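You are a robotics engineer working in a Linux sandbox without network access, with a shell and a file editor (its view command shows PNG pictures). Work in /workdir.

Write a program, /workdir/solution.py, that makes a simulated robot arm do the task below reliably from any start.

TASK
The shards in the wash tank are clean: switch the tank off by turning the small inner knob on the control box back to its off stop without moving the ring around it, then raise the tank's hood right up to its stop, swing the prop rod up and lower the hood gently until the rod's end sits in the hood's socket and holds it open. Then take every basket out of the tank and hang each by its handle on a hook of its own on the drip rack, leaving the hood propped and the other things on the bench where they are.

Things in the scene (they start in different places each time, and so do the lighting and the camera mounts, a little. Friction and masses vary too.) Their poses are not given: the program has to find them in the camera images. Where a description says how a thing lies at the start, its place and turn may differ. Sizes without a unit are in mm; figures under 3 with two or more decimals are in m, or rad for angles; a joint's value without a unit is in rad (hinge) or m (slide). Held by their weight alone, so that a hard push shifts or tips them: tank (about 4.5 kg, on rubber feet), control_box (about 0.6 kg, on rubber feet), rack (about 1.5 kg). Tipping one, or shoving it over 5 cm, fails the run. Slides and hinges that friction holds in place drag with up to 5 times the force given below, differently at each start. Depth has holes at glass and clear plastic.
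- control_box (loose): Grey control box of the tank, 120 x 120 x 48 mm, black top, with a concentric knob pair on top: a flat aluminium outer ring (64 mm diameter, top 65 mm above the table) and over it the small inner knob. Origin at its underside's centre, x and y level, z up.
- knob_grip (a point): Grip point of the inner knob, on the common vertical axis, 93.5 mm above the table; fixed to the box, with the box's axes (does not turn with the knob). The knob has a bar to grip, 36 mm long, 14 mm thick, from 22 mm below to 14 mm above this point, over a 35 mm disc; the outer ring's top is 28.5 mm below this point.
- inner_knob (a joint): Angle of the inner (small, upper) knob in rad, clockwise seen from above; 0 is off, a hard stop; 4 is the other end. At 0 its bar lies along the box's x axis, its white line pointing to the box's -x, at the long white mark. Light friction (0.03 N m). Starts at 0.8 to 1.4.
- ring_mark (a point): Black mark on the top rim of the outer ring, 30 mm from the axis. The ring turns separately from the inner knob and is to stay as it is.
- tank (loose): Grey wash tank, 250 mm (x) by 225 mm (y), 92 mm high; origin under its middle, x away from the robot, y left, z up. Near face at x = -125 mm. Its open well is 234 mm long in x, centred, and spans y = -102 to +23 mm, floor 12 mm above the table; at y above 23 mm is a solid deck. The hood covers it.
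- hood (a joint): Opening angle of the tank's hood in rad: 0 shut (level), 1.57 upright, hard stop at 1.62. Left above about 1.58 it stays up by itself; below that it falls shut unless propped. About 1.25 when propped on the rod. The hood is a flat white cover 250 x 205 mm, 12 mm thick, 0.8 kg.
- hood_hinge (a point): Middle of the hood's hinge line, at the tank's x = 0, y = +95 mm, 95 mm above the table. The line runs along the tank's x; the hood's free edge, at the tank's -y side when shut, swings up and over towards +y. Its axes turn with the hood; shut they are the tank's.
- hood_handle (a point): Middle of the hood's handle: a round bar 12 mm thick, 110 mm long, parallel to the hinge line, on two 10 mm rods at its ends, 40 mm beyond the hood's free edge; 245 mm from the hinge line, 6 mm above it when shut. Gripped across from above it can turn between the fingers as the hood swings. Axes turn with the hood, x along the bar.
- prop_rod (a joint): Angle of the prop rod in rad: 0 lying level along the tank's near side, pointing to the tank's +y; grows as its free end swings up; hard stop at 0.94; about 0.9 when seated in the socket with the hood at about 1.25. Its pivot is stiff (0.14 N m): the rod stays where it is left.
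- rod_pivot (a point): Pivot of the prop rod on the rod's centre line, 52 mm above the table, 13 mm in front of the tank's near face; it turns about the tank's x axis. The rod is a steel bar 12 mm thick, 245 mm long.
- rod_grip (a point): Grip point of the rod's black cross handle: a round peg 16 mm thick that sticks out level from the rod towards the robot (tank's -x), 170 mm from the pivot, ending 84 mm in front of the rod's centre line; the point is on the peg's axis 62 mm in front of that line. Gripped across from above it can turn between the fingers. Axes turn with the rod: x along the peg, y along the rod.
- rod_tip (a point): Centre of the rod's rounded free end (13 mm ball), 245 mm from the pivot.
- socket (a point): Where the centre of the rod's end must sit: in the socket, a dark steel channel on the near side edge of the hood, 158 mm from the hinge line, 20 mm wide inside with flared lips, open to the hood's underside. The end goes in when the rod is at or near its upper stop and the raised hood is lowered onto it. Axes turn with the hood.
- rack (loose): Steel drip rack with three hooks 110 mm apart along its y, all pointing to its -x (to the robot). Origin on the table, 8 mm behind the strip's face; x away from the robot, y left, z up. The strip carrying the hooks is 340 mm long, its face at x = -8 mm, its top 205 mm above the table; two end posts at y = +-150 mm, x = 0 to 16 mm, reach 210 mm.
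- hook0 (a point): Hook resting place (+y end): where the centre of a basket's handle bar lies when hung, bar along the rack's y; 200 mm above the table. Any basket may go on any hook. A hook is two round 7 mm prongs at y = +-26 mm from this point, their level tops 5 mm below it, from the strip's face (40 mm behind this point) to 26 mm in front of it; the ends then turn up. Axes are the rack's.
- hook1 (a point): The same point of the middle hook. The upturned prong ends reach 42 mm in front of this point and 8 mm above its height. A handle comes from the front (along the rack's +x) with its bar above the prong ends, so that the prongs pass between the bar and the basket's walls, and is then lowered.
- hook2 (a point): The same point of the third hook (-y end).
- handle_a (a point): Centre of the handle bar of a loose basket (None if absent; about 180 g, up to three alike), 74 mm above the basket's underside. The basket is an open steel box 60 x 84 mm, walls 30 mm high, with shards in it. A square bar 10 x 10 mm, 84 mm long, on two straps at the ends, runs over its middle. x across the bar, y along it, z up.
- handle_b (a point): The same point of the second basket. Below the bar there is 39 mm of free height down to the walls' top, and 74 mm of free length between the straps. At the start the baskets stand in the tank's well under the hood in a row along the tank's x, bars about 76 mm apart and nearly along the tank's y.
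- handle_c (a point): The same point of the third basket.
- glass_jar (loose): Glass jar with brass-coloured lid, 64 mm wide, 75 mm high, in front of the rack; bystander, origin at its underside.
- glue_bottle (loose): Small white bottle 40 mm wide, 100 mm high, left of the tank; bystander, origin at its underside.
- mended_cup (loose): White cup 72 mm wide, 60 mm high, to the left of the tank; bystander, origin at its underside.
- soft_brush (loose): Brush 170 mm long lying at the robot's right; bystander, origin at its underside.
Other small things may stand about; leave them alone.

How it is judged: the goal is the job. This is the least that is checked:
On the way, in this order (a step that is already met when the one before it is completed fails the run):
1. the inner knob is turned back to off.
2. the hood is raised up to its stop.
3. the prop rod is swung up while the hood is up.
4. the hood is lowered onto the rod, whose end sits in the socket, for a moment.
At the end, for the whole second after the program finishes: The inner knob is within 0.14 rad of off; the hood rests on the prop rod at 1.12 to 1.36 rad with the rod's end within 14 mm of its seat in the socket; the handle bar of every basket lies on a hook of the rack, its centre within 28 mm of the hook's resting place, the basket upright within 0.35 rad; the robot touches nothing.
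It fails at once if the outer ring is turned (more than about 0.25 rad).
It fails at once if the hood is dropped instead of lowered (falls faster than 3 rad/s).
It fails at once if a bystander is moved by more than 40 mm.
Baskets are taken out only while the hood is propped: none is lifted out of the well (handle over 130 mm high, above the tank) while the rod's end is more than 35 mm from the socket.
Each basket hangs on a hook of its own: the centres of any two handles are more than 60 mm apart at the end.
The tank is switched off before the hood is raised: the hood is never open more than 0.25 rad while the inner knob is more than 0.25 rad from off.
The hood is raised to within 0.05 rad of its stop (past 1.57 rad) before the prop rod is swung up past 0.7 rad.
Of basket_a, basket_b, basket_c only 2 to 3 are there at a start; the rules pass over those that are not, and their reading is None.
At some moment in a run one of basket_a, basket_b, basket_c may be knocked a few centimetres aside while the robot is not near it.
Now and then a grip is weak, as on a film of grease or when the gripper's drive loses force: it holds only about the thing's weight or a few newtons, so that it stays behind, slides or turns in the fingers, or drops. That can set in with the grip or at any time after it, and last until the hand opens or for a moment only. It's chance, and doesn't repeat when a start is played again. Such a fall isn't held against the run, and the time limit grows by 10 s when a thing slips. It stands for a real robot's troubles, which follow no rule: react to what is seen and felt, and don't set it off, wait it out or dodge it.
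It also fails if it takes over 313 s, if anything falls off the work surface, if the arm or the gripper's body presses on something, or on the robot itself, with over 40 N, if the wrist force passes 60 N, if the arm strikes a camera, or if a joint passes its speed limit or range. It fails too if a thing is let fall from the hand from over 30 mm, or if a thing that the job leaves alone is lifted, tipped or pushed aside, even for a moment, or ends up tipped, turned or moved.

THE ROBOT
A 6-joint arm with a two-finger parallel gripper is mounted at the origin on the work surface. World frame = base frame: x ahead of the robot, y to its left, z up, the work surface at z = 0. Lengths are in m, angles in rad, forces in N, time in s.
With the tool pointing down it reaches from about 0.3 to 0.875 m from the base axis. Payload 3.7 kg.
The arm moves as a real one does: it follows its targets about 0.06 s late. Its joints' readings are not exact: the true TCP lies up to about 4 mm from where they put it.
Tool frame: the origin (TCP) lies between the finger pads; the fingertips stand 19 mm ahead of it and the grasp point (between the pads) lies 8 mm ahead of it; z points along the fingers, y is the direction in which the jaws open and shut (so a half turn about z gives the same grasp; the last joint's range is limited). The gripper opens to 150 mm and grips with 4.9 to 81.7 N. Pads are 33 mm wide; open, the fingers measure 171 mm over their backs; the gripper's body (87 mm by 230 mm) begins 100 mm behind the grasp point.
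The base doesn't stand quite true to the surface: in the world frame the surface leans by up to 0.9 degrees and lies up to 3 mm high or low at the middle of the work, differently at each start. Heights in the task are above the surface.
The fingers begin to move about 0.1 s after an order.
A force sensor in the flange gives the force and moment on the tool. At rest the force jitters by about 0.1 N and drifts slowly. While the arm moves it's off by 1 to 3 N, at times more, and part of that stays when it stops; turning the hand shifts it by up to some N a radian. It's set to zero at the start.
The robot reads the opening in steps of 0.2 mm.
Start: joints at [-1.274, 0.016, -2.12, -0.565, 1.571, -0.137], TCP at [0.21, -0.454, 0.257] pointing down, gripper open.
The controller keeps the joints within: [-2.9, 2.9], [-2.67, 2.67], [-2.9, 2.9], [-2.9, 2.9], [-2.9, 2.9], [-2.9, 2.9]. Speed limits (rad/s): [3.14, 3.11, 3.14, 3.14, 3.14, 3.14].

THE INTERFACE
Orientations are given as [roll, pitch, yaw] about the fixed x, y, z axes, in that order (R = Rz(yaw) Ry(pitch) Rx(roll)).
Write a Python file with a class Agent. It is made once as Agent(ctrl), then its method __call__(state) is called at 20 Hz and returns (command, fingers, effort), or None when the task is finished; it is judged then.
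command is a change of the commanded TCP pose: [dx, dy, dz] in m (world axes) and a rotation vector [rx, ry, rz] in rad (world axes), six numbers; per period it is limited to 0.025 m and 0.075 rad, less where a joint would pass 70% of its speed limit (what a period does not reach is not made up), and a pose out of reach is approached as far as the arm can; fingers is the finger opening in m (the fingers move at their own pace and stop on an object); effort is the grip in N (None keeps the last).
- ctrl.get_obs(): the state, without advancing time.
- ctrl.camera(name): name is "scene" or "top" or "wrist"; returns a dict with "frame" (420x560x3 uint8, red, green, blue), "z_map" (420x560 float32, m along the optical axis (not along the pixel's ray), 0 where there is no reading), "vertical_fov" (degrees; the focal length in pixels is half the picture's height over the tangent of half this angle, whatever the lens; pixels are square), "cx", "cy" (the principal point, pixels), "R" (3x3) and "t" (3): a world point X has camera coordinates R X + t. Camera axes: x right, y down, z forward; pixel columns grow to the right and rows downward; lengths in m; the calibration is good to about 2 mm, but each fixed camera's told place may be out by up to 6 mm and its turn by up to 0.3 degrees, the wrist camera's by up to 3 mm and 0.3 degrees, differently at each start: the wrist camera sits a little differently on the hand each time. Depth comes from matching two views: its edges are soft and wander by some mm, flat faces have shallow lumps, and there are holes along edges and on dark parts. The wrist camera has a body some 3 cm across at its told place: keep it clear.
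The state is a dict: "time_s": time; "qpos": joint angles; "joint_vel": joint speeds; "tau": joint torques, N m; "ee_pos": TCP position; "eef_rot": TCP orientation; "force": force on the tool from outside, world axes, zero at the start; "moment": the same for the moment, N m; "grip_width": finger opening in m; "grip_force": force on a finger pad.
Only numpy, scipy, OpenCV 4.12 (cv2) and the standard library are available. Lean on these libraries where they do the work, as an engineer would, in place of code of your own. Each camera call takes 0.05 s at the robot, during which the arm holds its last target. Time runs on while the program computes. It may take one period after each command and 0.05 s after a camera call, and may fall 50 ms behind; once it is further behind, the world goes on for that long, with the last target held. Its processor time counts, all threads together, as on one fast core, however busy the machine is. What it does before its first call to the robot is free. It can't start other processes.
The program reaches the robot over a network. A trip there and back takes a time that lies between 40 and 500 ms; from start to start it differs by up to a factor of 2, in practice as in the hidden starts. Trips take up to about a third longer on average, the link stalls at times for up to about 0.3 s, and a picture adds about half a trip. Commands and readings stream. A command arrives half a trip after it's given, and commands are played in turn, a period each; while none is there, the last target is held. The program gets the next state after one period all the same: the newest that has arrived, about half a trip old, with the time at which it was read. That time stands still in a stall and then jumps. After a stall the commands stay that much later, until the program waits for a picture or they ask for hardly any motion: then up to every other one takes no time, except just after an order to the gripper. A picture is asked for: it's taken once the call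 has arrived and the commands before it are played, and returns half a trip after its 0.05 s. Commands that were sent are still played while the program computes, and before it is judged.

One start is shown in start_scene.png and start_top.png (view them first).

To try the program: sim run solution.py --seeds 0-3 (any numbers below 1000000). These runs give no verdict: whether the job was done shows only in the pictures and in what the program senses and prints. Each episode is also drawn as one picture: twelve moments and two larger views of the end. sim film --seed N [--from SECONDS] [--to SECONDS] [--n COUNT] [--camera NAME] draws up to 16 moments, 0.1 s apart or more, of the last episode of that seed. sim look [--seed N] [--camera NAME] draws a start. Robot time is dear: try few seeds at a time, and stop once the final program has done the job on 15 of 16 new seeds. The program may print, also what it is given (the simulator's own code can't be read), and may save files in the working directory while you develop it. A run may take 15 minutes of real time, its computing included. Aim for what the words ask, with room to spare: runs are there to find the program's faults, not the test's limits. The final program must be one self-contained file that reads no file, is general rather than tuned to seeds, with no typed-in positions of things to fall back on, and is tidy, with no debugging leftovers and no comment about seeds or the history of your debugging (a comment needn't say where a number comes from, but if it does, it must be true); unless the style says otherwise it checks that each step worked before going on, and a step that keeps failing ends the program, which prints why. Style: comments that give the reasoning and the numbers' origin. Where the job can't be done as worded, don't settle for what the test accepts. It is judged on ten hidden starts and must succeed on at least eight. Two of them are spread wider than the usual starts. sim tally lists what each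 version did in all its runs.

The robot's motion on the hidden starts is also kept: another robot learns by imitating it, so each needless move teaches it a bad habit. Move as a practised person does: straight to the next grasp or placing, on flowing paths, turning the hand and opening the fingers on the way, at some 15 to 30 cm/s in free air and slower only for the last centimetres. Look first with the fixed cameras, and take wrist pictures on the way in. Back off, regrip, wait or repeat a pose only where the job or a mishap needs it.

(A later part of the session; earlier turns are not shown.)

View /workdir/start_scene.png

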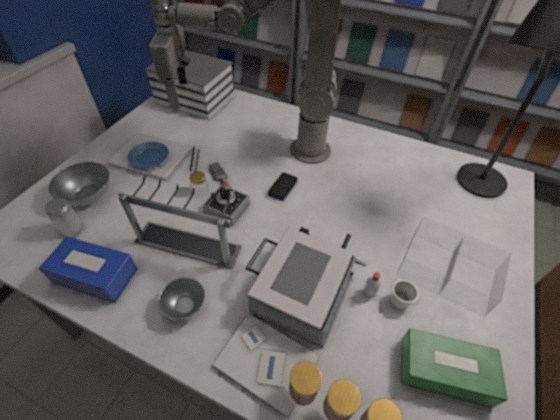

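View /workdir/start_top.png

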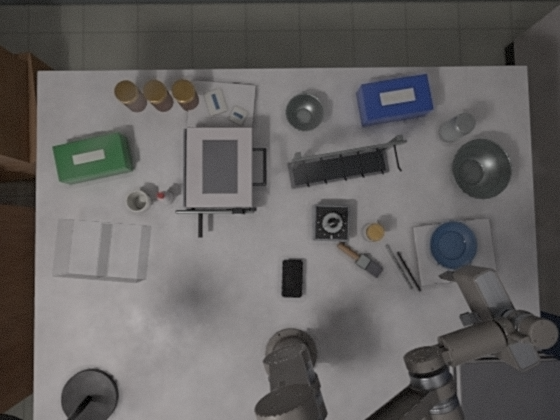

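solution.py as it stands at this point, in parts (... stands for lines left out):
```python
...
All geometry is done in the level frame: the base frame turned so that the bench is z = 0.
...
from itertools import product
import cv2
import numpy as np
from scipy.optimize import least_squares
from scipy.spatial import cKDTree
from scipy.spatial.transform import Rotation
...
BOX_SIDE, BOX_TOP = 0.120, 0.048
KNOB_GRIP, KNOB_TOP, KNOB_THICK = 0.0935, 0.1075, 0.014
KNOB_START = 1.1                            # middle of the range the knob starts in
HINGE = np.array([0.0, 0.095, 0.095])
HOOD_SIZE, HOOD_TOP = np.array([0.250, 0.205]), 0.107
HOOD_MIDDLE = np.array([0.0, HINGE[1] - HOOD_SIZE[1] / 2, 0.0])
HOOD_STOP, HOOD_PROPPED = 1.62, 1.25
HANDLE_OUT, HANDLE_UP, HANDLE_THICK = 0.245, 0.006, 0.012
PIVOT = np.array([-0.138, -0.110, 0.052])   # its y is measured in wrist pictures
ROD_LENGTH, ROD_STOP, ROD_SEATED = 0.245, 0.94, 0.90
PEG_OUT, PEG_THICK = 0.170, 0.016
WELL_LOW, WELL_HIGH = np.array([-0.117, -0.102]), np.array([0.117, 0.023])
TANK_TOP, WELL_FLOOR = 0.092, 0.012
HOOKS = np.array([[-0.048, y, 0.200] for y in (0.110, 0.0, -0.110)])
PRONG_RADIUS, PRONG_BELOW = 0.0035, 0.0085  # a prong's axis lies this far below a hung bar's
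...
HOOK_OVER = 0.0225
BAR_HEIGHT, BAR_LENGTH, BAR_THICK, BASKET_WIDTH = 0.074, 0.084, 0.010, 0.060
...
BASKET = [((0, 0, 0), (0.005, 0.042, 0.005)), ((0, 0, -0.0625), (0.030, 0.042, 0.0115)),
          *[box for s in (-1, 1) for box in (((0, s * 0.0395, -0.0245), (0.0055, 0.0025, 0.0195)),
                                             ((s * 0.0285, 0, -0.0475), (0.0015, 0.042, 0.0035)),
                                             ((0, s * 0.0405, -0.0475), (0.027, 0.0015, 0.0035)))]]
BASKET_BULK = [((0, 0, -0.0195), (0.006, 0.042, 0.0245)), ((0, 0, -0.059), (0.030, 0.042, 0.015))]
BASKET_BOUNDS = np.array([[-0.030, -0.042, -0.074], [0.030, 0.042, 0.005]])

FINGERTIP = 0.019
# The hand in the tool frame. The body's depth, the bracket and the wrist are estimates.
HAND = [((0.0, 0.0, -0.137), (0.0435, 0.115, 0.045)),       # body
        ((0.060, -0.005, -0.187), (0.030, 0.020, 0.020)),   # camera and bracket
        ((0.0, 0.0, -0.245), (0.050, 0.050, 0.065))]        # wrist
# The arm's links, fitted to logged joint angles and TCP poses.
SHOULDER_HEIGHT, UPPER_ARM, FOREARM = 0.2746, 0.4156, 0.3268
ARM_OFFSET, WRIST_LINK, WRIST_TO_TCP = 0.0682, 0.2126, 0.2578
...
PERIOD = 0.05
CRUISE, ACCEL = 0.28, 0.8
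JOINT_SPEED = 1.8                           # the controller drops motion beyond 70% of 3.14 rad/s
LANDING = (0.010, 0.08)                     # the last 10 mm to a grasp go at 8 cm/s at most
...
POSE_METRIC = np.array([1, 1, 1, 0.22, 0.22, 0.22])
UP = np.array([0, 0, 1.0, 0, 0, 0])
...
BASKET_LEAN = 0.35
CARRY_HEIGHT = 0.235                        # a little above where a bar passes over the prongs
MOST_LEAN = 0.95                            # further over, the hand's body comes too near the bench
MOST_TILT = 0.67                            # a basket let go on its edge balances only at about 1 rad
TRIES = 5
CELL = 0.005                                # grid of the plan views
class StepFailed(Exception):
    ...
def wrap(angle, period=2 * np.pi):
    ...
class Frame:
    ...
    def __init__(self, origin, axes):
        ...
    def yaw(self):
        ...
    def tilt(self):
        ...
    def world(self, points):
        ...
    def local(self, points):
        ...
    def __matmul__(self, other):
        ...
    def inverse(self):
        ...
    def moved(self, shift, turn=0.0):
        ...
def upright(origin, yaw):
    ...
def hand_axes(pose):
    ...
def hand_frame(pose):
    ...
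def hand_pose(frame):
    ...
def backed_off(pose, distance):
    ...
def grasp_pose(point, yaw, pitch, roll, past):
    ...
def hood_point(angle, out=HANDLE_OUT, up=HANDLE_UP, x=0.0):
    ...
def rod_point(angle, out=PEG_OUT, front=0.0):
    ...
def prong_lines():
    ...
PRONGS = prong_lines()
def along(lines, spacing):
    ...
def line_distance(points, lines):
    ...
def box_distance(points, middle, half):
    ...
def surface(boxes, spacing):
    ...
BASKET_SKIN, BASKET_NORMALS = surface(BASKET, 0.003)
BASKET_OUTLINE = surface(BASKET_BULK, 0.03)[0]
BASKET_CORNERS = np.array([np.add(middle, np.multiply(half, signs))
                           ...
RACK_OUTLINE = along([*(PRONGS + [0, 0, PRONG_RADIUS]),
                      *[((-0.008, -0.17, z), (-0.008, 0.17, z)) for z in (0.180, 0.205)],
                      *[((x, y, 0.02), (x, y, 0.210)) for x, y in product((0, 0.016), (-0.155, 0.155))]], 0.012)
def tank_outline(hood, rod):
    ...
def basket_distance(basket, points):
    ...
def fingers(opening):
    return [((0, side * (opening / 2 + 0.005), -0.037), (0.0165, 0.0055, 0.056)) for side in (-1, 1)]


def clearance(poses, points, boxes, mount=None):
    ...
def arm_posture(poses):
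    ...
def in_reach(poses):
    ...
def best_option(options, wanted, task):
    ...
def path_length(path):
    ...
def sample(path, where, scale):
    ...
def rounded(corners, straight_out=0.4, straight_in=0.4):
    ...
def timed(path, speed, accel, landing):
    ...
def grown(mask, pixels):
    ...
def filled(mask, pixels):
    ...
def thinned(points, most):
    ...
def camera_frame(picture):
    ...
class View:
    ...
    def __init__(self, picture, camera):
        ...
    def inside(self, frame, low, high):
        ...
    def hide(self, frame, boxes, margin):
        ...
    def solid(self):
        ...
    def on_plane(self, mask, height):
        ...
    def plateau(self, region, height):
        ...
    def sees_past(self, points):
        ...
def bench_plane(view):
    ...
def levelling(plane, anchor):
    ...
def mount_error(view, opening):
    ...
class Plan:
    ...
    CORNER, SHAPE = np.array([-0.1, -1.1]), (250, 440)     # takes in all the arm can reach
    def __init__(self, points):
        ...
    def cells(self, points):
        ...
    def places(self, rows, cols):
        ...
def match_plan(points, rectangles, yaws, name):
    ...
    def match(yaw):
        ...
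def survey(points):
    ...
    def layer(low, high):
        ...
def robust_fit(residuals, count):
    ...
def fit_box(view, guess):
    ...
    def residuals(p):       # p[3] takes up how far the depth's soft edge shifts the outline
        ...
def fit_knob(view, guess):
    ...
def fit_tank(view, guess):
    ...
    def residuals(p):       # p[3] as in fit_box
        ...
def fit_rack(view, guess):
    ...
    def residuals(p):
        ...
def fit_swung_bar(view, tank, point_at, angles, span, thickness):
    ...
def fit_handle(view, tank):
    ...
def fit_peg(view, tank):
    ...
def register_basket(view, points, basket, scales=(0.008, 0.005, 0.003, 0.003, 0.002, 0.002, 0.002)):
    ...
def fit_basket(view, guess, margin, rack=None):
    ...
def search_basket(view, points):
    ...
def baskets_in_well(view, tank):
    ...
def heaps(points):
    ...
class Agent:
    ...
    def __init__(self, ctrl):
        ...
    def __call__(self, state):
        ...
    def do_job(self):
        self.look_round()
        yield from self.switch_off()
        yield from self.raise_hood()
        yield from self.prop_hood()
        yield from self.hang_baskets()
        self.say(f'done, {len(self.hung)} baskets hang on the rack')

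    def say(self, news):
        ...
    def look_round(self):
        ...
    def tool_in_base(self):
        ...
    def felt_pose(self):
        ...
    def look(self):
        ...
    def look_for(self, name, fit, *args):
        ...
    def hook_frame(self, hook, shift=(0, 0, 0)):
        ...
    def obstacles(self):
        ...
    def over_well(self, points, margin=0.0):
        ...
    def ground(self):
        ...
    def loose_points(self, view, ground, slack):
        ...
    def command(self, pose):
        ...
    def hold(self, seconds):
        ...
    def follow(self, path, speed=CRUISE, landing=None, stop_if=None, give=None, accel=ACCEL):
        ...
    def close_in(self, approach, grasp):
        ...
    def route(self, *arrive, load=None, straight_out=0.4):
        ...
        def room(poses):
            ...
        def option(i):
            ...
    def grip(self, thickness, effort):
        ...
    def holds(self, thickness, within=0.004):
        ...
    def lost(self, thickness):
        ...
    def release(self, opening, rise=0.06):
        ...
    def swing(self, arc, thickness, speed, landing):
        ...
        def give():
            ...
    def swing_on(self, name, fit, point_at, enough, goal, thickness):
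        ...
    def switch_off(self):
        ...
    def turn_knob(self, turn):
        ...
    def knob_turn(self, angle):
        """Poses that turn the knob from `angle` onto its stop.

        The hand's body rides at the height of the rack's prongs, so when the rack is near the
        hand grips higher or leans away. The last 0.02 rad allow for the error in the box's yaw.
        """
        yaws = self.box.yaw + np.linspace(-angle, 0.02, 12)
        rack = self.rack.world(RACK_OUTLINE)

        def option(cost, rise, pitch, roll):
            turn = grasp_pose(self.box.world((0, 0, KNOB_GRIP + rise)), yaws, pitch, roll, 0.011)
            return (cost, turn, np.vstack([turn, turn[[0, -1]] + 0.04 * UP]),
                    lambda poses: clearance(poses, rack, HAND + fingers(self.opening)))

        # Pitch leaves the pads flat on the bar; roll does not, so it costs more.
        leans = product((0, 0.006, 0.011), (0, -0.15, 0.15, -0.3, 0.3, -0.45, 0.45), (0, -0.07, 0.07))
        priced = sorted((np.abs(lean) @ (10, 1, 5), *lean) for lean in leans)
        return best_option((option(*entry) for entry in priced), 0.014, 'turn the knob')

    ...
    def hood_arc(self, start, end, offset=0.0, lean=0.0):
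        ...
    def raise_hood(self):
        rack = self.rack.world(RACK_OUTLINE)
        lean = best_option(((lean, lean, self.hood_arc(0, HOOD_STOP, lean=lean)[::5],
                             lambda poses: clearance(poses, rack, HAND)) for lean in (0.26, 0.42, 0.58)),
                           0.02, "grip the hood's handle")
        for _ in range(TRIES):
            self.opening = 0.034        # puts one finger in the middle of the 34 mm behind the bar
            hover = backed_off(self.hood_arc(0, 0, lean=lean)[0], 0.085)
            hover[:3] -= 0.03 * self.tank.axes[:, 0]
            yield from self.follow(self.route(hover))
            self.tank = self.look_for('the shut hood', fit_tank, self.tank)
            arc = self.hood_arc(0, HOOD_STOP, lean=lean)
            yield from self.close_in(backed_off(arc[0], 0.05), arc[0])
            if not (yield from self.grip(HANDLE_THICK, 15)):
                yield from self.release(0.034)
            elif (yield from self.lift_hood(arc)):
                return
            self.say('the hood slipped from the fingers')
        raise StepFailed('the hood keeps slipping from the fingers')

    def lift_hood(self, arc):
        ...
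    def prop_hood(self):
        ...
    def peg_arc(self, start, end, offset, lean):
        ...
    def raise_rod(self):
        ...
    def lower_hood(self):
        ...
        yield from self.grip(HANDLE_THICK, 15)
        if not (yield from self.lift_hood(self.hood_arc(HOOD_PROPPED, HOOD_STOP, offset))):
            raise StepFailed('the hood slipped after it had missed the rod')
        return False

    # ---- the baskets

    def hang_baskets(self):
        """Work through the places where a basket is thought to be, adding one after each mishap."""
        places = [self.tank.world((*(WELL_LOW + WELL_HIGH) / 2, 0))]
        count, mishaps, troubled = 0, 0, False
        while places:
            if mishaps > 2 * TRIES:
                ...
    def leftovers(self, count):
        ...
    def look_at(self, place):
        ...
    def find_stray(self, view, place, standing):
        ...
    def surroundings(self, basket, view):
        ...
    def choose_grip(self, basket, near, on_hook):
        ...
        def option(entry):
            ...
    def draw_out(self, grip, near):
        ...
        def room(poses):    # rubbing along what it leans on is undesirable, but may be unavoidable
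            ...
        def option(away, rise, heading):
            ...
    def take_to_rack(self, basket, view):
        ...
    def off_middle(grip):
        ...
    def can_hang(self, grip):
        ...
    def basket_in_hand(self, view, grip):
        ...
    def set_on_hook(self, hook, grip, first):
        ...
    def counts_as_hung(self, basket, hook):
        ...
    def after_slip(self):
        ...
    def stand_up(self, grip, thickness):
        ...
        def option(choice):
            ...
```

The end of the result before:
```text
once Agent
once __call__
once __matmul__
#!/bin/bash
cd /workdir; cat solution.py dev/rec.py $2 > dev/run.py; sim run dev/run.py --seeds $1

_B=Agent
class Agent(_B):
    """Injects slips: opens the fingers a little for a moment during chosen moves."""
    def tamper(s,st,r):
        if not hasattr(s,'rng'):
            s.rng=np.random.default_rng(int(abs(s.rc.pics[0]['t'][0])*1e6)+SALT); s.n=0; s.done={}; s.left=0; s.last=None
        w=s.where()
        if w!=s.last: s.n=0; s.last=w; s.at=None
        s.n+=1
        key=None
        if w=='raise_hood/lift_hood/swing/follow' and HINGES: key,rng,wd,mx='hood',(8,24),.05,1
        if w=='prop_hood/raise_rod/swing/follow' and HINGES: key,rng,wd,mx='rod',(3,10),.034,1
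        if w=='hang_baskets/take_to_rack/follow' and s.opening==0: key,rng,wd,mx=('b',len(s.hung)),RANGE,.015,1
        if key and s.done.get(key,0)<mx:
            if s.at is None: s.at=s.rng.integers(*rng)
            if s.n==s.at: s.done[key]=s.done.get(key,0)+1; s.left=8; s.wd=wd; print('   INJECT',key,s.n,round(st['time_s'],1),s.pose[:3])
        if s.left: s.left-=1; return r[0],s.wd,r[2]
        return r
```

```bash
cd /workdir && time sim run solution.py --seeds 100-103
```

```text
seed 100: ran (40.43 s, 0.26 s of it while the program computed)
  peaks (forces smoothed over 0.04 s; joint_speed as a share of its limit): {'wrist_N': 22.48, 'joint_speed': 0.46}
  printed:
      6.1 s: the knob is at -0.01 rad
     12.8 s: the hood is up at 1.618 rad
     18.9 s: the rod is up at 0.925 rad
     23.5 s: the hood rests at 1.238 rad
     31.1 s: a basket hangs on hook 0, 1 mm from its resting place
     38.0 s: a basket hangs on hook 1, 1 mm from its resting place
     38.6 s: done, 2 baskets hang on the rack
seed 101: ran (48.54 s, 0.28 s of it while the program computed)
  peaks (forces smoothed over 0.04 s; joint_speed as a share of its limit): {'wrist_N': 19.42, 'joint_speed': 0.46}
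  printed:
      6.3 s: the knob is at -0.01 rad
     13.2 s: the hood is up at 1.624 rad
     19.2 s: the rod is up at 0.928 rad
     23.8 s: the hood rests at 1.234 rad
     31.1 s: a basket hangs on hook 0, 1 mm from its resting place
     38.1 s: a basket hangs on hook 1, 0 mm from its resting place
     46.2 s: a basket hangs on hook 2, 1 mm from its resting place
     46.8 s: done, 3 baskets hang on the rack
seed 102: ran (45.02 s, 0.26 s of it while the program computed)
  peaks (forces smoothed over 0.04 s; joint_speed as a share of its limit): {'wrist_N': 17.94, 'joint_speed': 0.49}
  printed:
      6.9 s: the knob is at -0.02 rad
     13.5 s: the hood is up at 1.624 rad
     19.0 s: the rod is up at 0.919 rad
     23.7 s: the hood rests at 1.242 rad
     32.9 s: a basket hangs on hook 0, 1 mm from its resting place
     42.5 s: a basket hangs on hook 1, 1 mm from its resting place
     43.1 s: done, 2 baskets hang on the rack
seed 103: stopped at 9.29 s: the force at the wrist passed 60 N (9.29 s, 0.21 s of it while the program computed)
  peaks (forces smoothed over 0.04 s; joint_speed as a share of its limit): {'wrist_N': 67.93, 'joint_speed': 0.37}
  printed:
      6.5 s: the knob is at -0.01 rad
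seed 100 drawn, picture: /workdir/pics/film_43_100.png
seed 101 drawn, picture: /workdir/pics/film_43_101.png
seed 102 drawn, picture: /workdir/pics/film_43_102.png
seed 103 drawn, picture: /workdir/pics/film_43_103.png
4 run

real	0m47.542s
user	0m0.023s
sys	0m0.010s
```

```bash
cd /workdir && sim film --seed 103 --from 6 --to 9.3 --n 8 --camera top; sim film --seed 103 --from 6 --to 9.3 --n 8 --camera wrist;  sim film --seed 103 --from 6 --to 9.3 --n 8 --camera scene
```

View /workdir/pics/film_43_103.png

```text
picture: /workdir/pics/part_4_103.png
picture: /workdir/pics/part_5_103.png
picture: /workdir/pics/part_6_103.png
```

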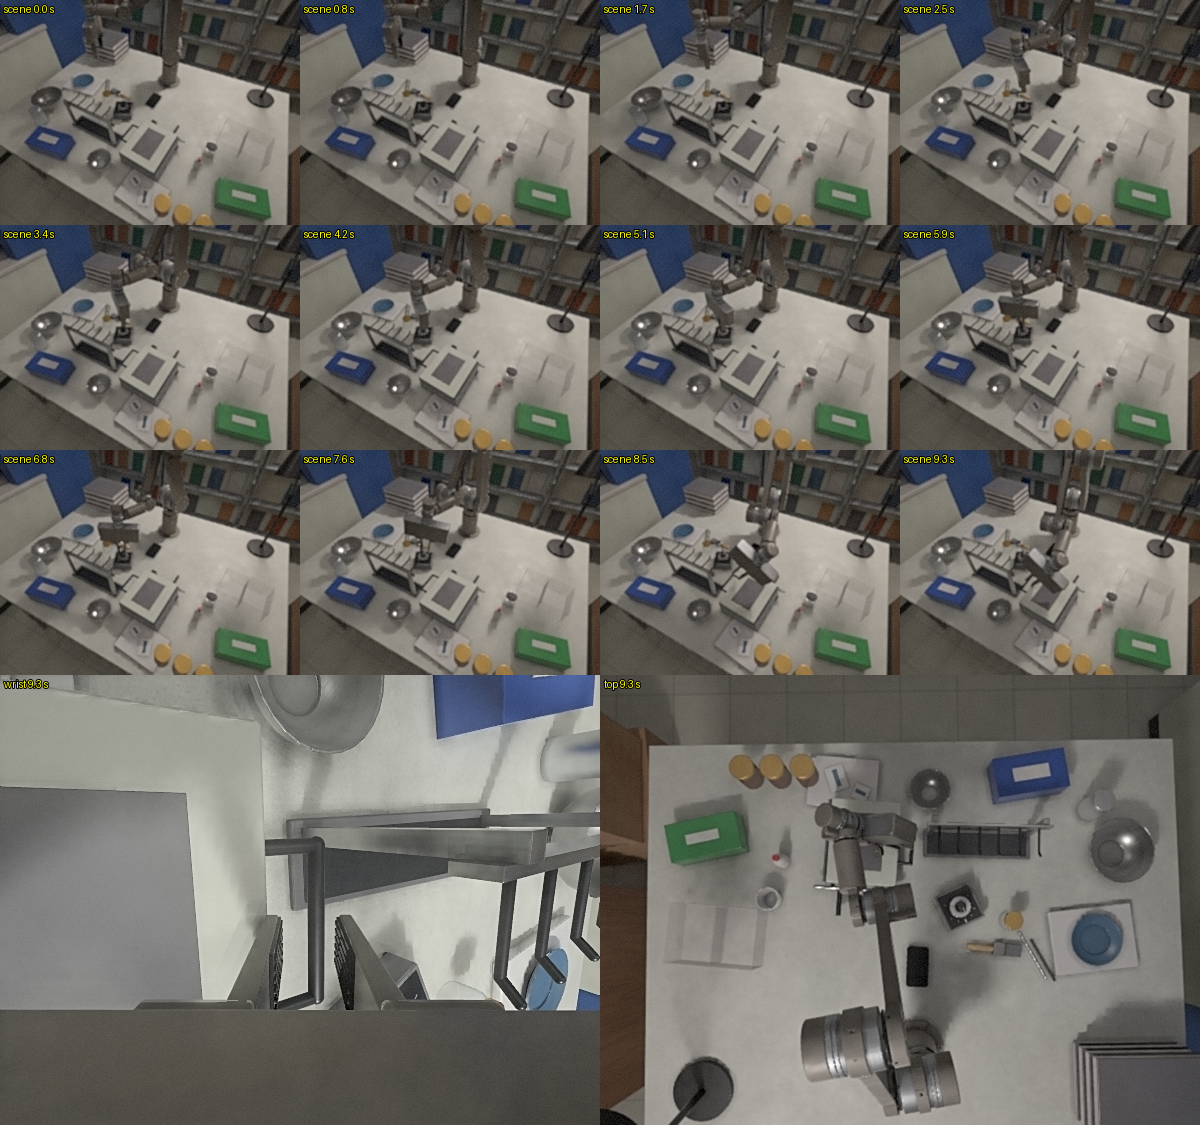

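View /workdir/pics/part_5_103.png

```bash
cd /workdir && cat dev/rec.py; cat dev/rp.py; ls dev; cat dev/probe2.py
```

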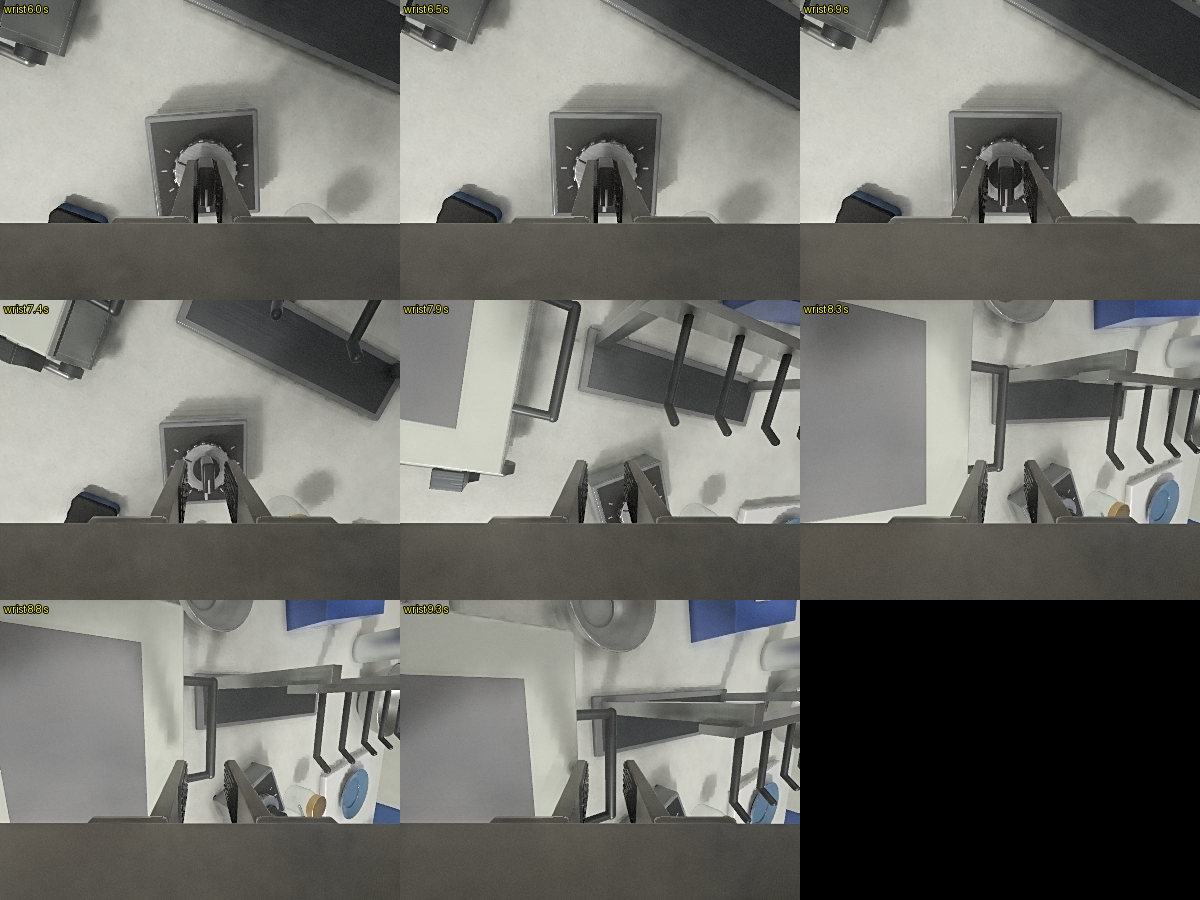

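```text

# ---------------- recorder (development only)
import pickle as _pk, hashlib as _h, sys as _sys, traceback as _tb
np.set_printoptions(precision=4,suppress=True,linewidth=200)
_A=Agent
class _C:
    def __init__(s,c,a): s.c=c; s.a=a; s.pics=[]
    def get_obs(s): return s.c.get_obs()
    def camera(s,n):
        p=s.c.camera(n); s.pics.append(dict(p,name=n,st=s.c.get_obs(),tick=len(s.a.log),where=s.a.where(),frames={k:(getattr(s.a,k).origin,getattr(s.a,k).yaw) for k in('box','tank','rack') if hasattr(s.a,k)})); return p
class Agent(_A):
    def __init__(s,c):
        s.log=[]; s.rc=_C(c,s); _A.__init__(s,s.rc)
    def where(s):
        g=s.job; w=[]
        f=_sys._getframe()
        if g.gi_running:
            while f: w.append(f.f_code.co_name); f=f.f_back
            return '/'.join(x for x in w[::-1] if hasattr(_A,x) and x[0]!='_' and x!='do_job')
        while g is not None and hasattr(g,'gi_code'): w.append(g.gi_code.co_name); g=g.gi_yieldfrom
        return '/'.join(w[1:])
    def tamper(s,st,r): return r
    def __call__(s,st):
        try: r=_A.__call__(s,st)
        except Exception: print(_tb.format_exc()); r=None
        if r is not None: r=s.tamper(st,r)
        s.log.append((st,getattr(s,'pose',None),r,s.where()))
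        if r is None:
            for n in ('top','scene'): s.rc.camera(n)
            k=_h.md5(s.rc.pics[0]['t'].tobytes()).hexdigest()[:4]; print('REC',k,round(st['time_s'],1))
            _pk.dump((s.log,s.rc.pics),open(f'/workdir/dev/r_{k}.pkl','wb'))
        return r
import sys,pickle,numpy as np,cv2
sys.path.insert(0,'/workdir')
import solution as S
np.set_printoptions(precision=4,suppress=True,linewidth=220)
def load(k):
    log,pics=pickle.load(open(f'/workdir/dev/r_{k}.pkl','rb'))
    class C:
        i=0
        def camera(s,n): s.i+=1; return pics[s.i-1]
        def get_obs(s): return pics[s.i-1]['st']
    c=C(); a=S.Agent(c); a.look_round()
    def view(i):
        c.i=i
        for n,f in pics[i]['frames'].items(): setattr(a,n,S.upright(*f))
        return a.look()
    return log,pics,a,view
a.png
b.png
c.png
c.py
core0.py
dry.py
e0.pkl
go
kin.py
m.py
m2.py
off.py
out.txt
p0.pkl
p1.pkl
p2.pkl
p3.pkl
probe.py
probe2.py
r_09e5.pkl
r_3eaf.pkl
r_5b2e.pkl
r_6031.pkl
r_6eee.pkl
r_7915.pkl
r_7b3f.pkl
r_85cd.pkl
r_928b.pkl
r_a43c.pkl
r_aa9b.pkl
r_c3ad.pkl
rec.py
rp.py
run.py
show.py
solution_v10.py
sum.py
t1.py
t_3eaf.pkl
t_5b2e.pkl
t_6031.pkl
t_62a8.pkl
t_68be.pkl
t_6eee.pkl
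t_7b3f.pkl
t_928b.pkl
t_99c3.pkl
t_9e95.pkl
t_a43c.pkl
t_c3ad.pkl
tamper.py
v.py
v0.png
v1.png
v1.py
v2.png
v3.png
import numpy as np, pickle, hashlib
class Agent:
    def __init__(s, ctrl): s.c=ctrl
    def __call__(s, st):
        d={'top':s.c.camera('top')}
        k=hashlib.md5(d['top']['t'].tobytes()).hexdigest()[:4]
        pickle.dump(d,open(f'/workdir/dev/t_{k}.pkl','wb')); print(k,s.c.get_obs()['time_s'])
```

```bash
cd /workdir && sim run dev/probe2.py --seeds 103 | head -5; cat > dev/lay.py <<'EOF'
import glob,pickle,sys
sys.path.insert(0,'/workdir/dev')
from rp import *
out={}
for f in sorted(glob.glob('/workdir/dev/t_*.pkl')+glob.glob('/workdir/dev/p[0-3].pkl')):
    d=pickle.load(open(f,'rb'))
    p=d['top']
    cam=S.camera_frame(p); pl=S.bench_plane(S.View(p,cam)); cam=S.levelling(pl,(0,0,pl[2]))@cam
    v=S.View(p,cam); pts=v.points[v.valid]; r=np.hypot(pts[:,0],pts[:,1])
    b,t,k=S.survey(pts[(r>.2)&(r<.95)&(pts[:,0]>.15)])
    out[f[-8:-4]]=[(x.origin,x.yaw) for x in(b,t,k)]
    end=t.local(k.world((-0.008,.17,0)))
    print(f[-8:-4],'box',b.origin[:2],round(b.yaw,2),'tank',t.origin[:2],round(t.yaw,2),'rack',k.origin[:2],round(k.yaw,2),'end',end[:2],'box in rack',k.local(b.origin)[:2])
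pickle.dump(out,open('/workdir/dev/layouts.pkl','wb'))
EOF
python3 dev/lay.py
```

```text
seed 103: ran (1.52 s)
  peaks (forces smoothed over 0.04 s; joint_speed as a share of its limit): {'wrist_N': 0.03, 'joint_speed': 0.0}
  printed:
    1ae5 0.1667
1 run
v/p0 box [ 0.47 -0.03] 0.1 tank [0.5176 0.3021] 0.32 rack [ 0.63 -0.21] -0.38 end [ 0.049  -0.3863] box in rack [-0.2154  0.1078]
v/p1 box [0.46 0.01] -0.28 tank [0.5947 0.2975] 0.04 rack [ 0.62 -0.24] 0.28 end [-0.0444 -0.3748] box in rack [-0.0847  0.2845]
v/p2 box [ 0.465 -0.115] 0.18 tank [0.5838 0.2224] 0.16 rack [ 0.655 -0.24 ] 0.04 end [ 0.009  -0.2981] box in rack [-0.1848  0.1325]
v/p3 box [ 0.435 -0.135] 0.02 tank [0.6093 0.2425] 0.1 rack [ 0.68 -0.18] 0.1 end [ 0.0202 -0.2574] box in rack [-0.2393  0.0692]
1ae5 box [ 0.44 -0.13] 0.4 tank [0.6306 0.1725] -0.08 rack [ 0.66  -0.195] -0.04 end [ 0.0439 -0.1944] box in rack [-0.2224  0.0562]
3eaf box [ 0.415 -0.215] -0.26 tank [0.6096 0.1325] 0.06 rack [ 0.645 -0.25 ] 0.04 end [ 0.0079 -0.2138] box in rack [-0.2284  0.0442]
5b2e box [ 0.48 -0.11] -0.1 tank [0.5994 0.2575] 0.08 rack [ 0.655 -0.225] 0.22 end [-0.0148 -0.3182] box in rack [-0.1457  0.1504]
6031 box [ 0.45 -0.16] 0.02 tank [0.575  0.1575] -0.0 rack [ 0.615 -0.35 ] -0.24 end [ 0.0726 -0.3405] box in rack [-0.2054  0.1453]
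62a8 box [ 0.45  -0.115] -0.28 tank [0.6143 0.2325] 0.1 rack [ 0.61  -0.245] -0.14 end [-0.0193 -0.3076] box in rack [-0.1766  0.1064]
68be box [ 0.43  -0.105] -0.44 tank [0.6194 0.1925] 0.08 rack [ 0.615 -0.31 ] -0.22 end [-0.0019 -0.3357] box in rack [-0.2253  0.1597]
6eee box [ 0.44  -0.105] -0.02 tank [0.6209 0.1974] -0.12 rack [ 0.61  -0.245] -0.36 end [ 0.0748 -0.2735] box in rack [-0.2084  0.0711]
7b3f box [ 0.425 -0.16 ] 0.36 tank [0.6053 0.1625] -0.04 rack [ 0.6  -0.28] -0.3 end [ 0.0484 -0.276 ] box in rack [-0.2026  0.0629]
928b box [ 0.435 -0.045] 0.58 tank [0.5485 0.2624] 0.2 rack [ 0.605 -0.27 ] -0.12 end [-0.0045 -0.3691] box in rack [-0.1957  0.203 ]
99c3 box [ 0.435 -0.11 ] 0.04 tank [0.6294 0.2375] 0.08 rack [ 0.615 -0.205] -0.06 end [-0.0339 -0.2705] box in rack [-0.1854  0.084 ]
9e95 box [ 0.415 -0.105] -0.02 tank [0.59   0.1625] -0.0 rack [ 0.63 -0.33] -0.44 end [ 0.1052 -0.3353] box in rack [-0.2904  0.112 ]
a43c box [ 0.445 -0.145] 0.36 tank [0.6253 0.2275] -0.04 rack [ 0.635 -0.14 ] 0.46 end [-0.0641 -0.2215] box in rack [-0.1725  0.0799]
c3ad box [ 0.425 -0.12 ] 0.4 tank [0.6144 0.2025] 0.08 rack [ 0.61 -0.28] -0.06 end [-0.0271 -0.3111] box in rack [-0.1943  0.1486]
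```

```bash
cd /workdir && python3 - <<'EOF'
p='solution.py'
s=open(p).read()
def rep(a,b):
    global s
    assert s.count(a)==1,(s.count(a),a)
    s=s.replace(a,b)
rep("""        rack = self.rack.world(RACK_OUTLINE)
        lean = best_option(((lean, lean, self.hood_arc(0, HOOD_STOP, lean=lean)[::5],
                             lambda poses: clearance(poses, rack, HAND)) for lean in (0.26, 0.42, 0.58)),
                           0.02, "grip the hood's handle")
        for _ in range(TRIES):
            self.opening = 0.034        # puts one finger in the middle of the 34 mm behind the bar
""","""        # At a lean of 0.5 the body's other end is still 19 mm above the hood; at 0.58 only 8 mm.
        rack = self.rack.world(RACK_OUTLINE)
        lean = best_option(((lean, lean, self.hood_arc(0, HOOD_STOP, lean=lean)[::5],
                             lambda poses: clearance(poses, rack, HAND)) for lean in (0.26, 0.34, 0.42, 0.5)),
                           0.02, "grip the hood's handle")
        # One finger goes down the middle of the slot between the bar and the hood's upper edge,
        # which narrows as the hand leans.
        edge = (HANDLE_OUT - HOOD_SIZE[1]) * np.cos(lean) - (HOOD_TOP - HINGE[2] - HANDLE_UP) * np.sin(lean)
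        opening = HANDLE_THICK / 2 + edge - FINGER_THICK
        for _ in range(TRIES):
            self.opening = opening
""")
rep("""            if not (yield from self.grip(HANDLE_THICK, 15)):
                yield from self.release(0.034)
""","""            if not (yield from self.grip(HANDLE_THICK, 15)):
                yield from self.release(opening)
""")
rep("""FINGERTIP = 0.019
""","""FINGERTIP, FINGER_THICK = 0.019, 0.0105
""")
rep("""    return [((0, side * (opening / 2 + 0.005), -0.037), (0.0165, 0.0055, 0.056)) for side in (-1, 1)]""",
"""    return [((0, side * (opening + FINGER_THICK) / 2, -0.037), (0.0165, FINGER_THICK / 2, 0.056)) for side in (-1, 1)]""")
open(p,'w').write(s)
EOF
cat > dev/audit.py <<'EOF'
"""Kinematic dry run of the motion code on made-up layouts with perfect perception."""
import sys,pickle,time
sys.path.insert(0,'/workdir/dev')
from rp import *
from scipy.spatial.transform import Rotation as R
def sk(boxes,sp=.006): return S.surface(boxes,sp)[0]
BOX=sk([((0,0,.024),(.06,.06,.024)),((0,0,.0565),(.032,.032,.0085))]); BOX=BOX[BOX[:,2]>.04]
HOOD=sk([((0,-.1025,.006),(.125,.1025,.006))],.008)
SOCK=sk([((-.138,-.158,-.004),(.014,.022,.018))])
HANDLE=S.along([((-.055,-.245,.006),(.055,-.245,.006)),((-.055,-.245,.006),(-.055,-.205,.006)),((.055,-.245,.006),(.055,-.205,.006))],.004)
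TANK=sk([((0,.0675,.046),(.125,.045,.046)),((0,-.107,.046),(.125,.005,.046)),((.121,0,.046),(.004,.1125,.046)),((-.121,0,.046),(.004,.1125,.046))],.008); TANK=TANK[TANK[:,2]>.03]
def hoodf(a): return S.Frame(S.HINGE,R.from_euler('x',-a).as_matrix())
class V:
    def hide(s,*a): pass
class M(S.Agent):
    def __init__(s,L):
        S.Agent.__init__(s,None); s.L=L; s.box,s.tank,s.rack=L['f']; s.level=S.Frame((0,0,0),np.eye(3)); s.tr=[]
        s.th=0; s.H=0; s.Rd=0; s.well=list(L['b']); s.load=None; s.hk=[]
        s.pose=P0.copy(); s.st()
    def st(s):
        f=S.hand_frame(s.pose)
        s.state=dict(time_s=len(s.tr)*.05,ee_pos=f.origin,eef_rot=R.from_matrix(f.axes).as_euler('xyz'),grip_width=s.th if s.opening==0 else s.opening,grip_force=s.effort)
    def say(s,n): pass
    def look_round(s): pass
    def look(s): s.hand=S.hand_frame(s.pose); return V()
    def grip(s,t,e):
        s.th=t; r=yield from S.Agent.grip(s,t,e)
        if t==S.BAR_THICK:
            b=min(s.well,key=lambda b:np.linalg.norm(b.origin-s.pose[:3])); s.well.remove(b); s.load=S.hand_frame(s.pose).inverse()@b
        return r
    def release(s,*a):
        if s.load: s.hk.append(S.hand_frame(s.pose)@s.load); s.load=None
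        yield from S.Agent.release(s,*a)
    def surroundings(s,b,v): return np.vstack([s.tank.world(TANK[::3])]+[o.world(S.BASKET_SKIN[::6]) for o in s.well if o is not b])
    def basket_in_hand(s,v,g): return s.hand@g.inverse()
    def leftovers(s,c): return []
    def where(s):
        g=s.job; w=[]
        while g is not None and hasattr(g,'gi_code'): w.append(g.gi_code.co_name); g=g.gi_yieldfrom
        return '/'.join(x for x in w[1:] if x not in('follow','hold','prop_hood','hang_baskets'))
    def run(s):
        S.fit_knob=lambda v,g:(s.L['f'][0],s.L['f'][0].yaw-s.L['k']); S.fit_box=lambda v,g:s.box; S.fit_tank=lambda v,g:s.tank; S.fit_rack=lambda v,g:s.rack
        S.fit_handle=lambda v,t:(s.H,np.zeros(3)); S.fit_peg=lambda v,t:(s.Rd+(.03 if s.Rd>.5 else 0),np.zeros(3))
        S.baskets_in_well=lambda v,t:list(s.well); S.fit_basket=lambda v,g,*a:g
        s.err=None
        try:
            for c in s.job:
                w=s.where(); p=s.tank.local(s.pose[:3])
                if 'swing' in w and 'rod' not in w: d=p-S.HINGE; s.H=np.arctan2(d[2],-d[1])-np.arctan2(.006,.245)
                if 'swing' in w and 'rod' in w: d=p-S.PIVOT; s.Rd=np.arctan2(d[2],d[1])
                s.tr.append((s.pose.copy(),w,s.th if s.opening==0 else s.opening,s.H,s.Rd,s.load,list(s.well),list(s.hk))); s.st()
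        except S.StepFailed as e: s.err=str(e)
log,pics,a,_=load('3eaf'); P0=a.pose
def layout(rng,k):
    while True:
        u=lambda a:rng.uniform(-a,a)*k
        G=S.upright((0,0,0),u(.12)+.03)
        t=G@S.upright((.61+u(.03),.19+u(.035),0),u(.15)); b=G@S.upright((.435+u(.035),-.125+u(.05),0),u(.5)); r=G@S.upright((.62+u(.04),-.26+u(.055),0),u(.42)-.05)
        tp=t.world(S.tank_outline(0,0))[:,:2]; rp=r.world(np.vstack([S.RACK_OUTLINE,sk([((-.02,0,0),(.05,.17,.002))],.02)]))[:,:2]; bp=b.world(BOX[::5])[:,:2]
        d=lambda a,b:S.cKDTree(a).query(b)[0].min()
        if min(d(tp,rp),d(tp,bp),d(rp,bp))>.015: break
    xs=[-.076,0,.076] if rng.random()<.7 else [-.076,.076]
    return dict(f=(b,t,r),k=rng.uniform(.8,1.4),b=[t@S.upright((x+u(.002),-.04+u(.006),.086),u(.05)) for x in xs])
def audit(m):
    res={}
    b,t,r=m.L['f']; rack=r.world(S.RACK_OUTLINE); box=b.world(BOX); tank=t.world(TANK)
    for pose,w,op,H,Rd,load,well,hk in m.tr[::2]:
        if w.endswith(('grip','release')): continue
        O=dict(rack=rack,box=box,tank=tank,hood=(t@hoodf(H)).world(np.vstack([HOOD,SOCK])),handle=(t@hoodf(H)).world(HANDLE),rod=t.world(S.along([(S.PIVOT,S.rod_point(Rd,.245))],.005)),peg=t.world(S.along([(S.rod_point(Rd),S.rod_point(Rd,front=.084))],.005)))
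        if hk: O['hung']=np.vstack([x.world(S.BASKET_SKIN[::9]) for x in hk])
        if well and H>1: O['well']=np.vstack([x.world(S.BASKET_SKIN[::9]) for x in well])
        for n,pts in O.items():
            pts=pts[np.linalg.norm(pts-pose[:3],axis=1)<.36]
            if not len(pts): continue
            for part,bx,mt in(('body',S.HAND,None),('fing',S.fingers(op),None),('load',S.BASKET_BULK,load)):
                if part=='load' and not load: continue
                c=S.clearance(pose[None],pts,bx,mt); key=(w,part,n); res[key]=min(res.get(key,9),c)
    P=np.array([x[0] for x in m.tr]); q,h=S.arm_posture(P)
    return res,np.abs(q).max(),q[:,2].min(),h.min()
def one(a):
    i,k=a
    m=M(layout(np.random.default_rng(i),k)); m.run()
    return i,m.err,len(m.tr)*.05,audit(m) if m.tr else None,[(np.round(f.origin[:2],3),round(f.yaw,2)) for f in m.L['f']]
if __name__=='__main__':
    from multiprocessing import Pool
    n,k=int(sys.argv[1]),float(sys.argv[2])
    out=Pool().map(one,[(i,k) for i in range(n)])
    al={}
    for i,err,T,au,L in out:
        if err: print(i,'FAIL',err,T,L)
        if au:
            for key,c in au[0].items(): al.setdefault(key,[]).append((c,i))
    print('time',np.percentile([o[2] for o in out],[5,50,95]),'qmax',max(o[3][1] for o in out if o[3]),'elbow',min(o[3][2] for o in out if o[3]))
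    for key,v in al.items():
        v.sort(); c=np.array([x[0] for x in v])*1000
        if c[0]<14: print('%-42s %-5s %-7s'%key,'min %.1f (#%d) 5%% %.1f med %.1f'%(c[0],v[0][1],np.percentile(c,5),np.median(c)))
EOF
nproc; time OMP_NUM_THREADS=1 python3 dev/audit.py 120 1.6
```

```text
4
multiprocessing.pool.RemoteTraceback: 
"""
Traceback (most recent call last):
  File "/workdir/dev/audit.py", line 82, in one
    m=M(layout(np.random.default_rng(i),k)); m.run()
                                             ~~~~~^^
  File "/workdir/dev/audit.py", line 47, in run
    for c in s.job:
             ^^^^^
  File "/workdir/solution.py", line 768, in do_job
    yield from self.switch_off()
  File "/workdir/solution.py", line 1004, in switch_off
    self.fixed['top'].origin += shift
    ^^^^^^^^^^
AttributeError: 'M' object has no attribute 'fixed'
"""

The above exception was the direct cause of the following exception:

Traceback (most recent call last):
  File "/workdir/dev/audit.py", line 87, in <module>
    out=Pool().map(one,[(i,k) for i in range(n)])
AttributeError: 'M' object has no attribute 'fixed'

real	0m0.939s
user	0m0.865s
sys	0m0.189s
```

```bash
cd /workdir && sed -i "s/s.pose=P0.copy(); s.st()/s.pose=P0.copy(); s.st(); s.fixed={'top':S.Frame((0,0,0),np.eye(3))}/" dev/audit.py && time OMP_NUM_THREADS=1 python3 dev/audit.py 160 1.6
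```

```text
59 FAIL the hand has no room to get to its next place 37.050000000000004 [(array([ 0.41 , -0.154]), np.float64(-0.73)), (array([0.631, 0.188]), np.float64(0.0)), (array([ 0.7  , -0.286]), np.float64(0.6))]
60 FAIL the hand has no room to grip the rod's peg 10.350000000000001 [(array([ 0.471, -0.135]), np.float64(0.71)), (array([0.569, 0.119]), np.float64(0.2)), (array([ 0.672, -0.304]), np.float64(-0.33))]
80 FAIL the hand has no room to grip the rod's peg 10.55 [(array([ 0.462, -0.114]), np.float64(0.34)), (array([0.543, 0.205]), np.float64(0.17)), (array([ 0.677, -0.136]), np.float64(-0.39))]
93 FAIL the hand has no room to grip the rod's peg 10.9 [(array([ 0.397, -0.026]), np.float64(0.62)), (array([0.539, 0.213]), np.float64(0.11)), (array([ 0.671, -0.245]), np.float64(-0.24))]
time [32.145 39.775 42.55 ] qmax 2.7708990442680315 elbow 0.0
switch_off/close_in                        body  rack    min 2.2 (#11) 5% 8.7 med 52.9
switch_off/close_in                        fing  box     min 9.9 (#68) 5% 13.3 med 17.5
switch_off/turn_knob                       body  rack    min 0.0 (#11) 5% 2.2 med 28.4
switch_off/turn_knob                       fing  box     min 8.9 (#68) 5% 12.5 med 16.0
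raise_hood                                 body  rack    min 3.5 (#74) 5% 11.4 med 58.0
raise_hood                                 fing  box     min 11.9 (#47) 5% 14.1 med 18.5
raise_hood/close_in                        body  rack    min 11.1 (#153) 5% 20.3 med 70.5
raise_hood/close_in                        fing  tank    min 13.2 (#0) 5% 13.2 med 13.2
raise_hood/close_in                        fing  hood    min 9.3 (#43) 5% 10.0 med 11.1
raise_hood/close_in                        fing  handle  min 13.9 (#43) 5% 14.8 med 16.3
raise_hood/lift_hood/swing                 body  rack    min 12.8 (#153) 5% 23.2 med 71.2
raise_hood/lift_hood/swing                 fing  handle  min 5.9 (#20) 5% 5.9 med 5.9
raise_rod                                  body  hood    min 6.5 (#139) 5% 13.9 med 25.1
raise_rod/close_in                         body  hood    min 6.5 (#139) 5% 13.7 med 24.3
raise_rod/swing                            body  hood    min 6.5 (#139) 5% 10.8 med 17.3
raise_rod/swing                            fing  peg     min 7.6 (#0) 5% 7.6 med 7.6
lower_hood                                 fing  peg     min 11.7 (#45) 5% 11.7 med 11.8
lower_hood/swing                           fing  handle  min 6.0 (#0) 5% 6.0 med 6.0
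look_at                                    fing  rack    min 6.4 (#81) 5% 7.5 med 7.5
take_to_rack/close_in                      body  rack    min 12.0 (#73) 5% 28.4 med 101.1
take_to_rack/close_in                      fing  tank    min 9.9 (#147) 5% 10.5 med 12.3
take_to_rack/close_in                      fing  well    min 11.0 (#0) 5% 11.0 med 11.0
take_to_rack                               fing  rack    min 10.0 (#26) 5% 18.5 med 30.2
take_to_rack                               load  rack    min 10.5 (#94) 5% 13.2 med 25.2
take_to_rack                               load  tank    min 4.8 (#75) 5% 5.6 med 7.9
take_to_rack                               load  well    min 4.8 (#148) 5% 8.0 med 13.1
take_to_rack/set_on_hook                   fing  rack    min 5.6 (#12) 5% 5.7 med 6.9
take_to_rack/set_on_hook                   load  rack    min 0.0 (#0) 5% 0.0 med 0.0
look_at                                    fing  hung    min 11.0 (#0) 5% 11.0 med 11.0
take_to_rack                               load  hung    min 0.0 (#26) 5% 3.8 med 17.7
                                           fing  rack    min 7.5 (#153) 5% 7.6 med 7.8
                                           fing  hung    min 11.0 (#0) 5% 11.0 med 11.0

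real	0m33.506s
user	2m3.821s
sys	0m0.149s
```

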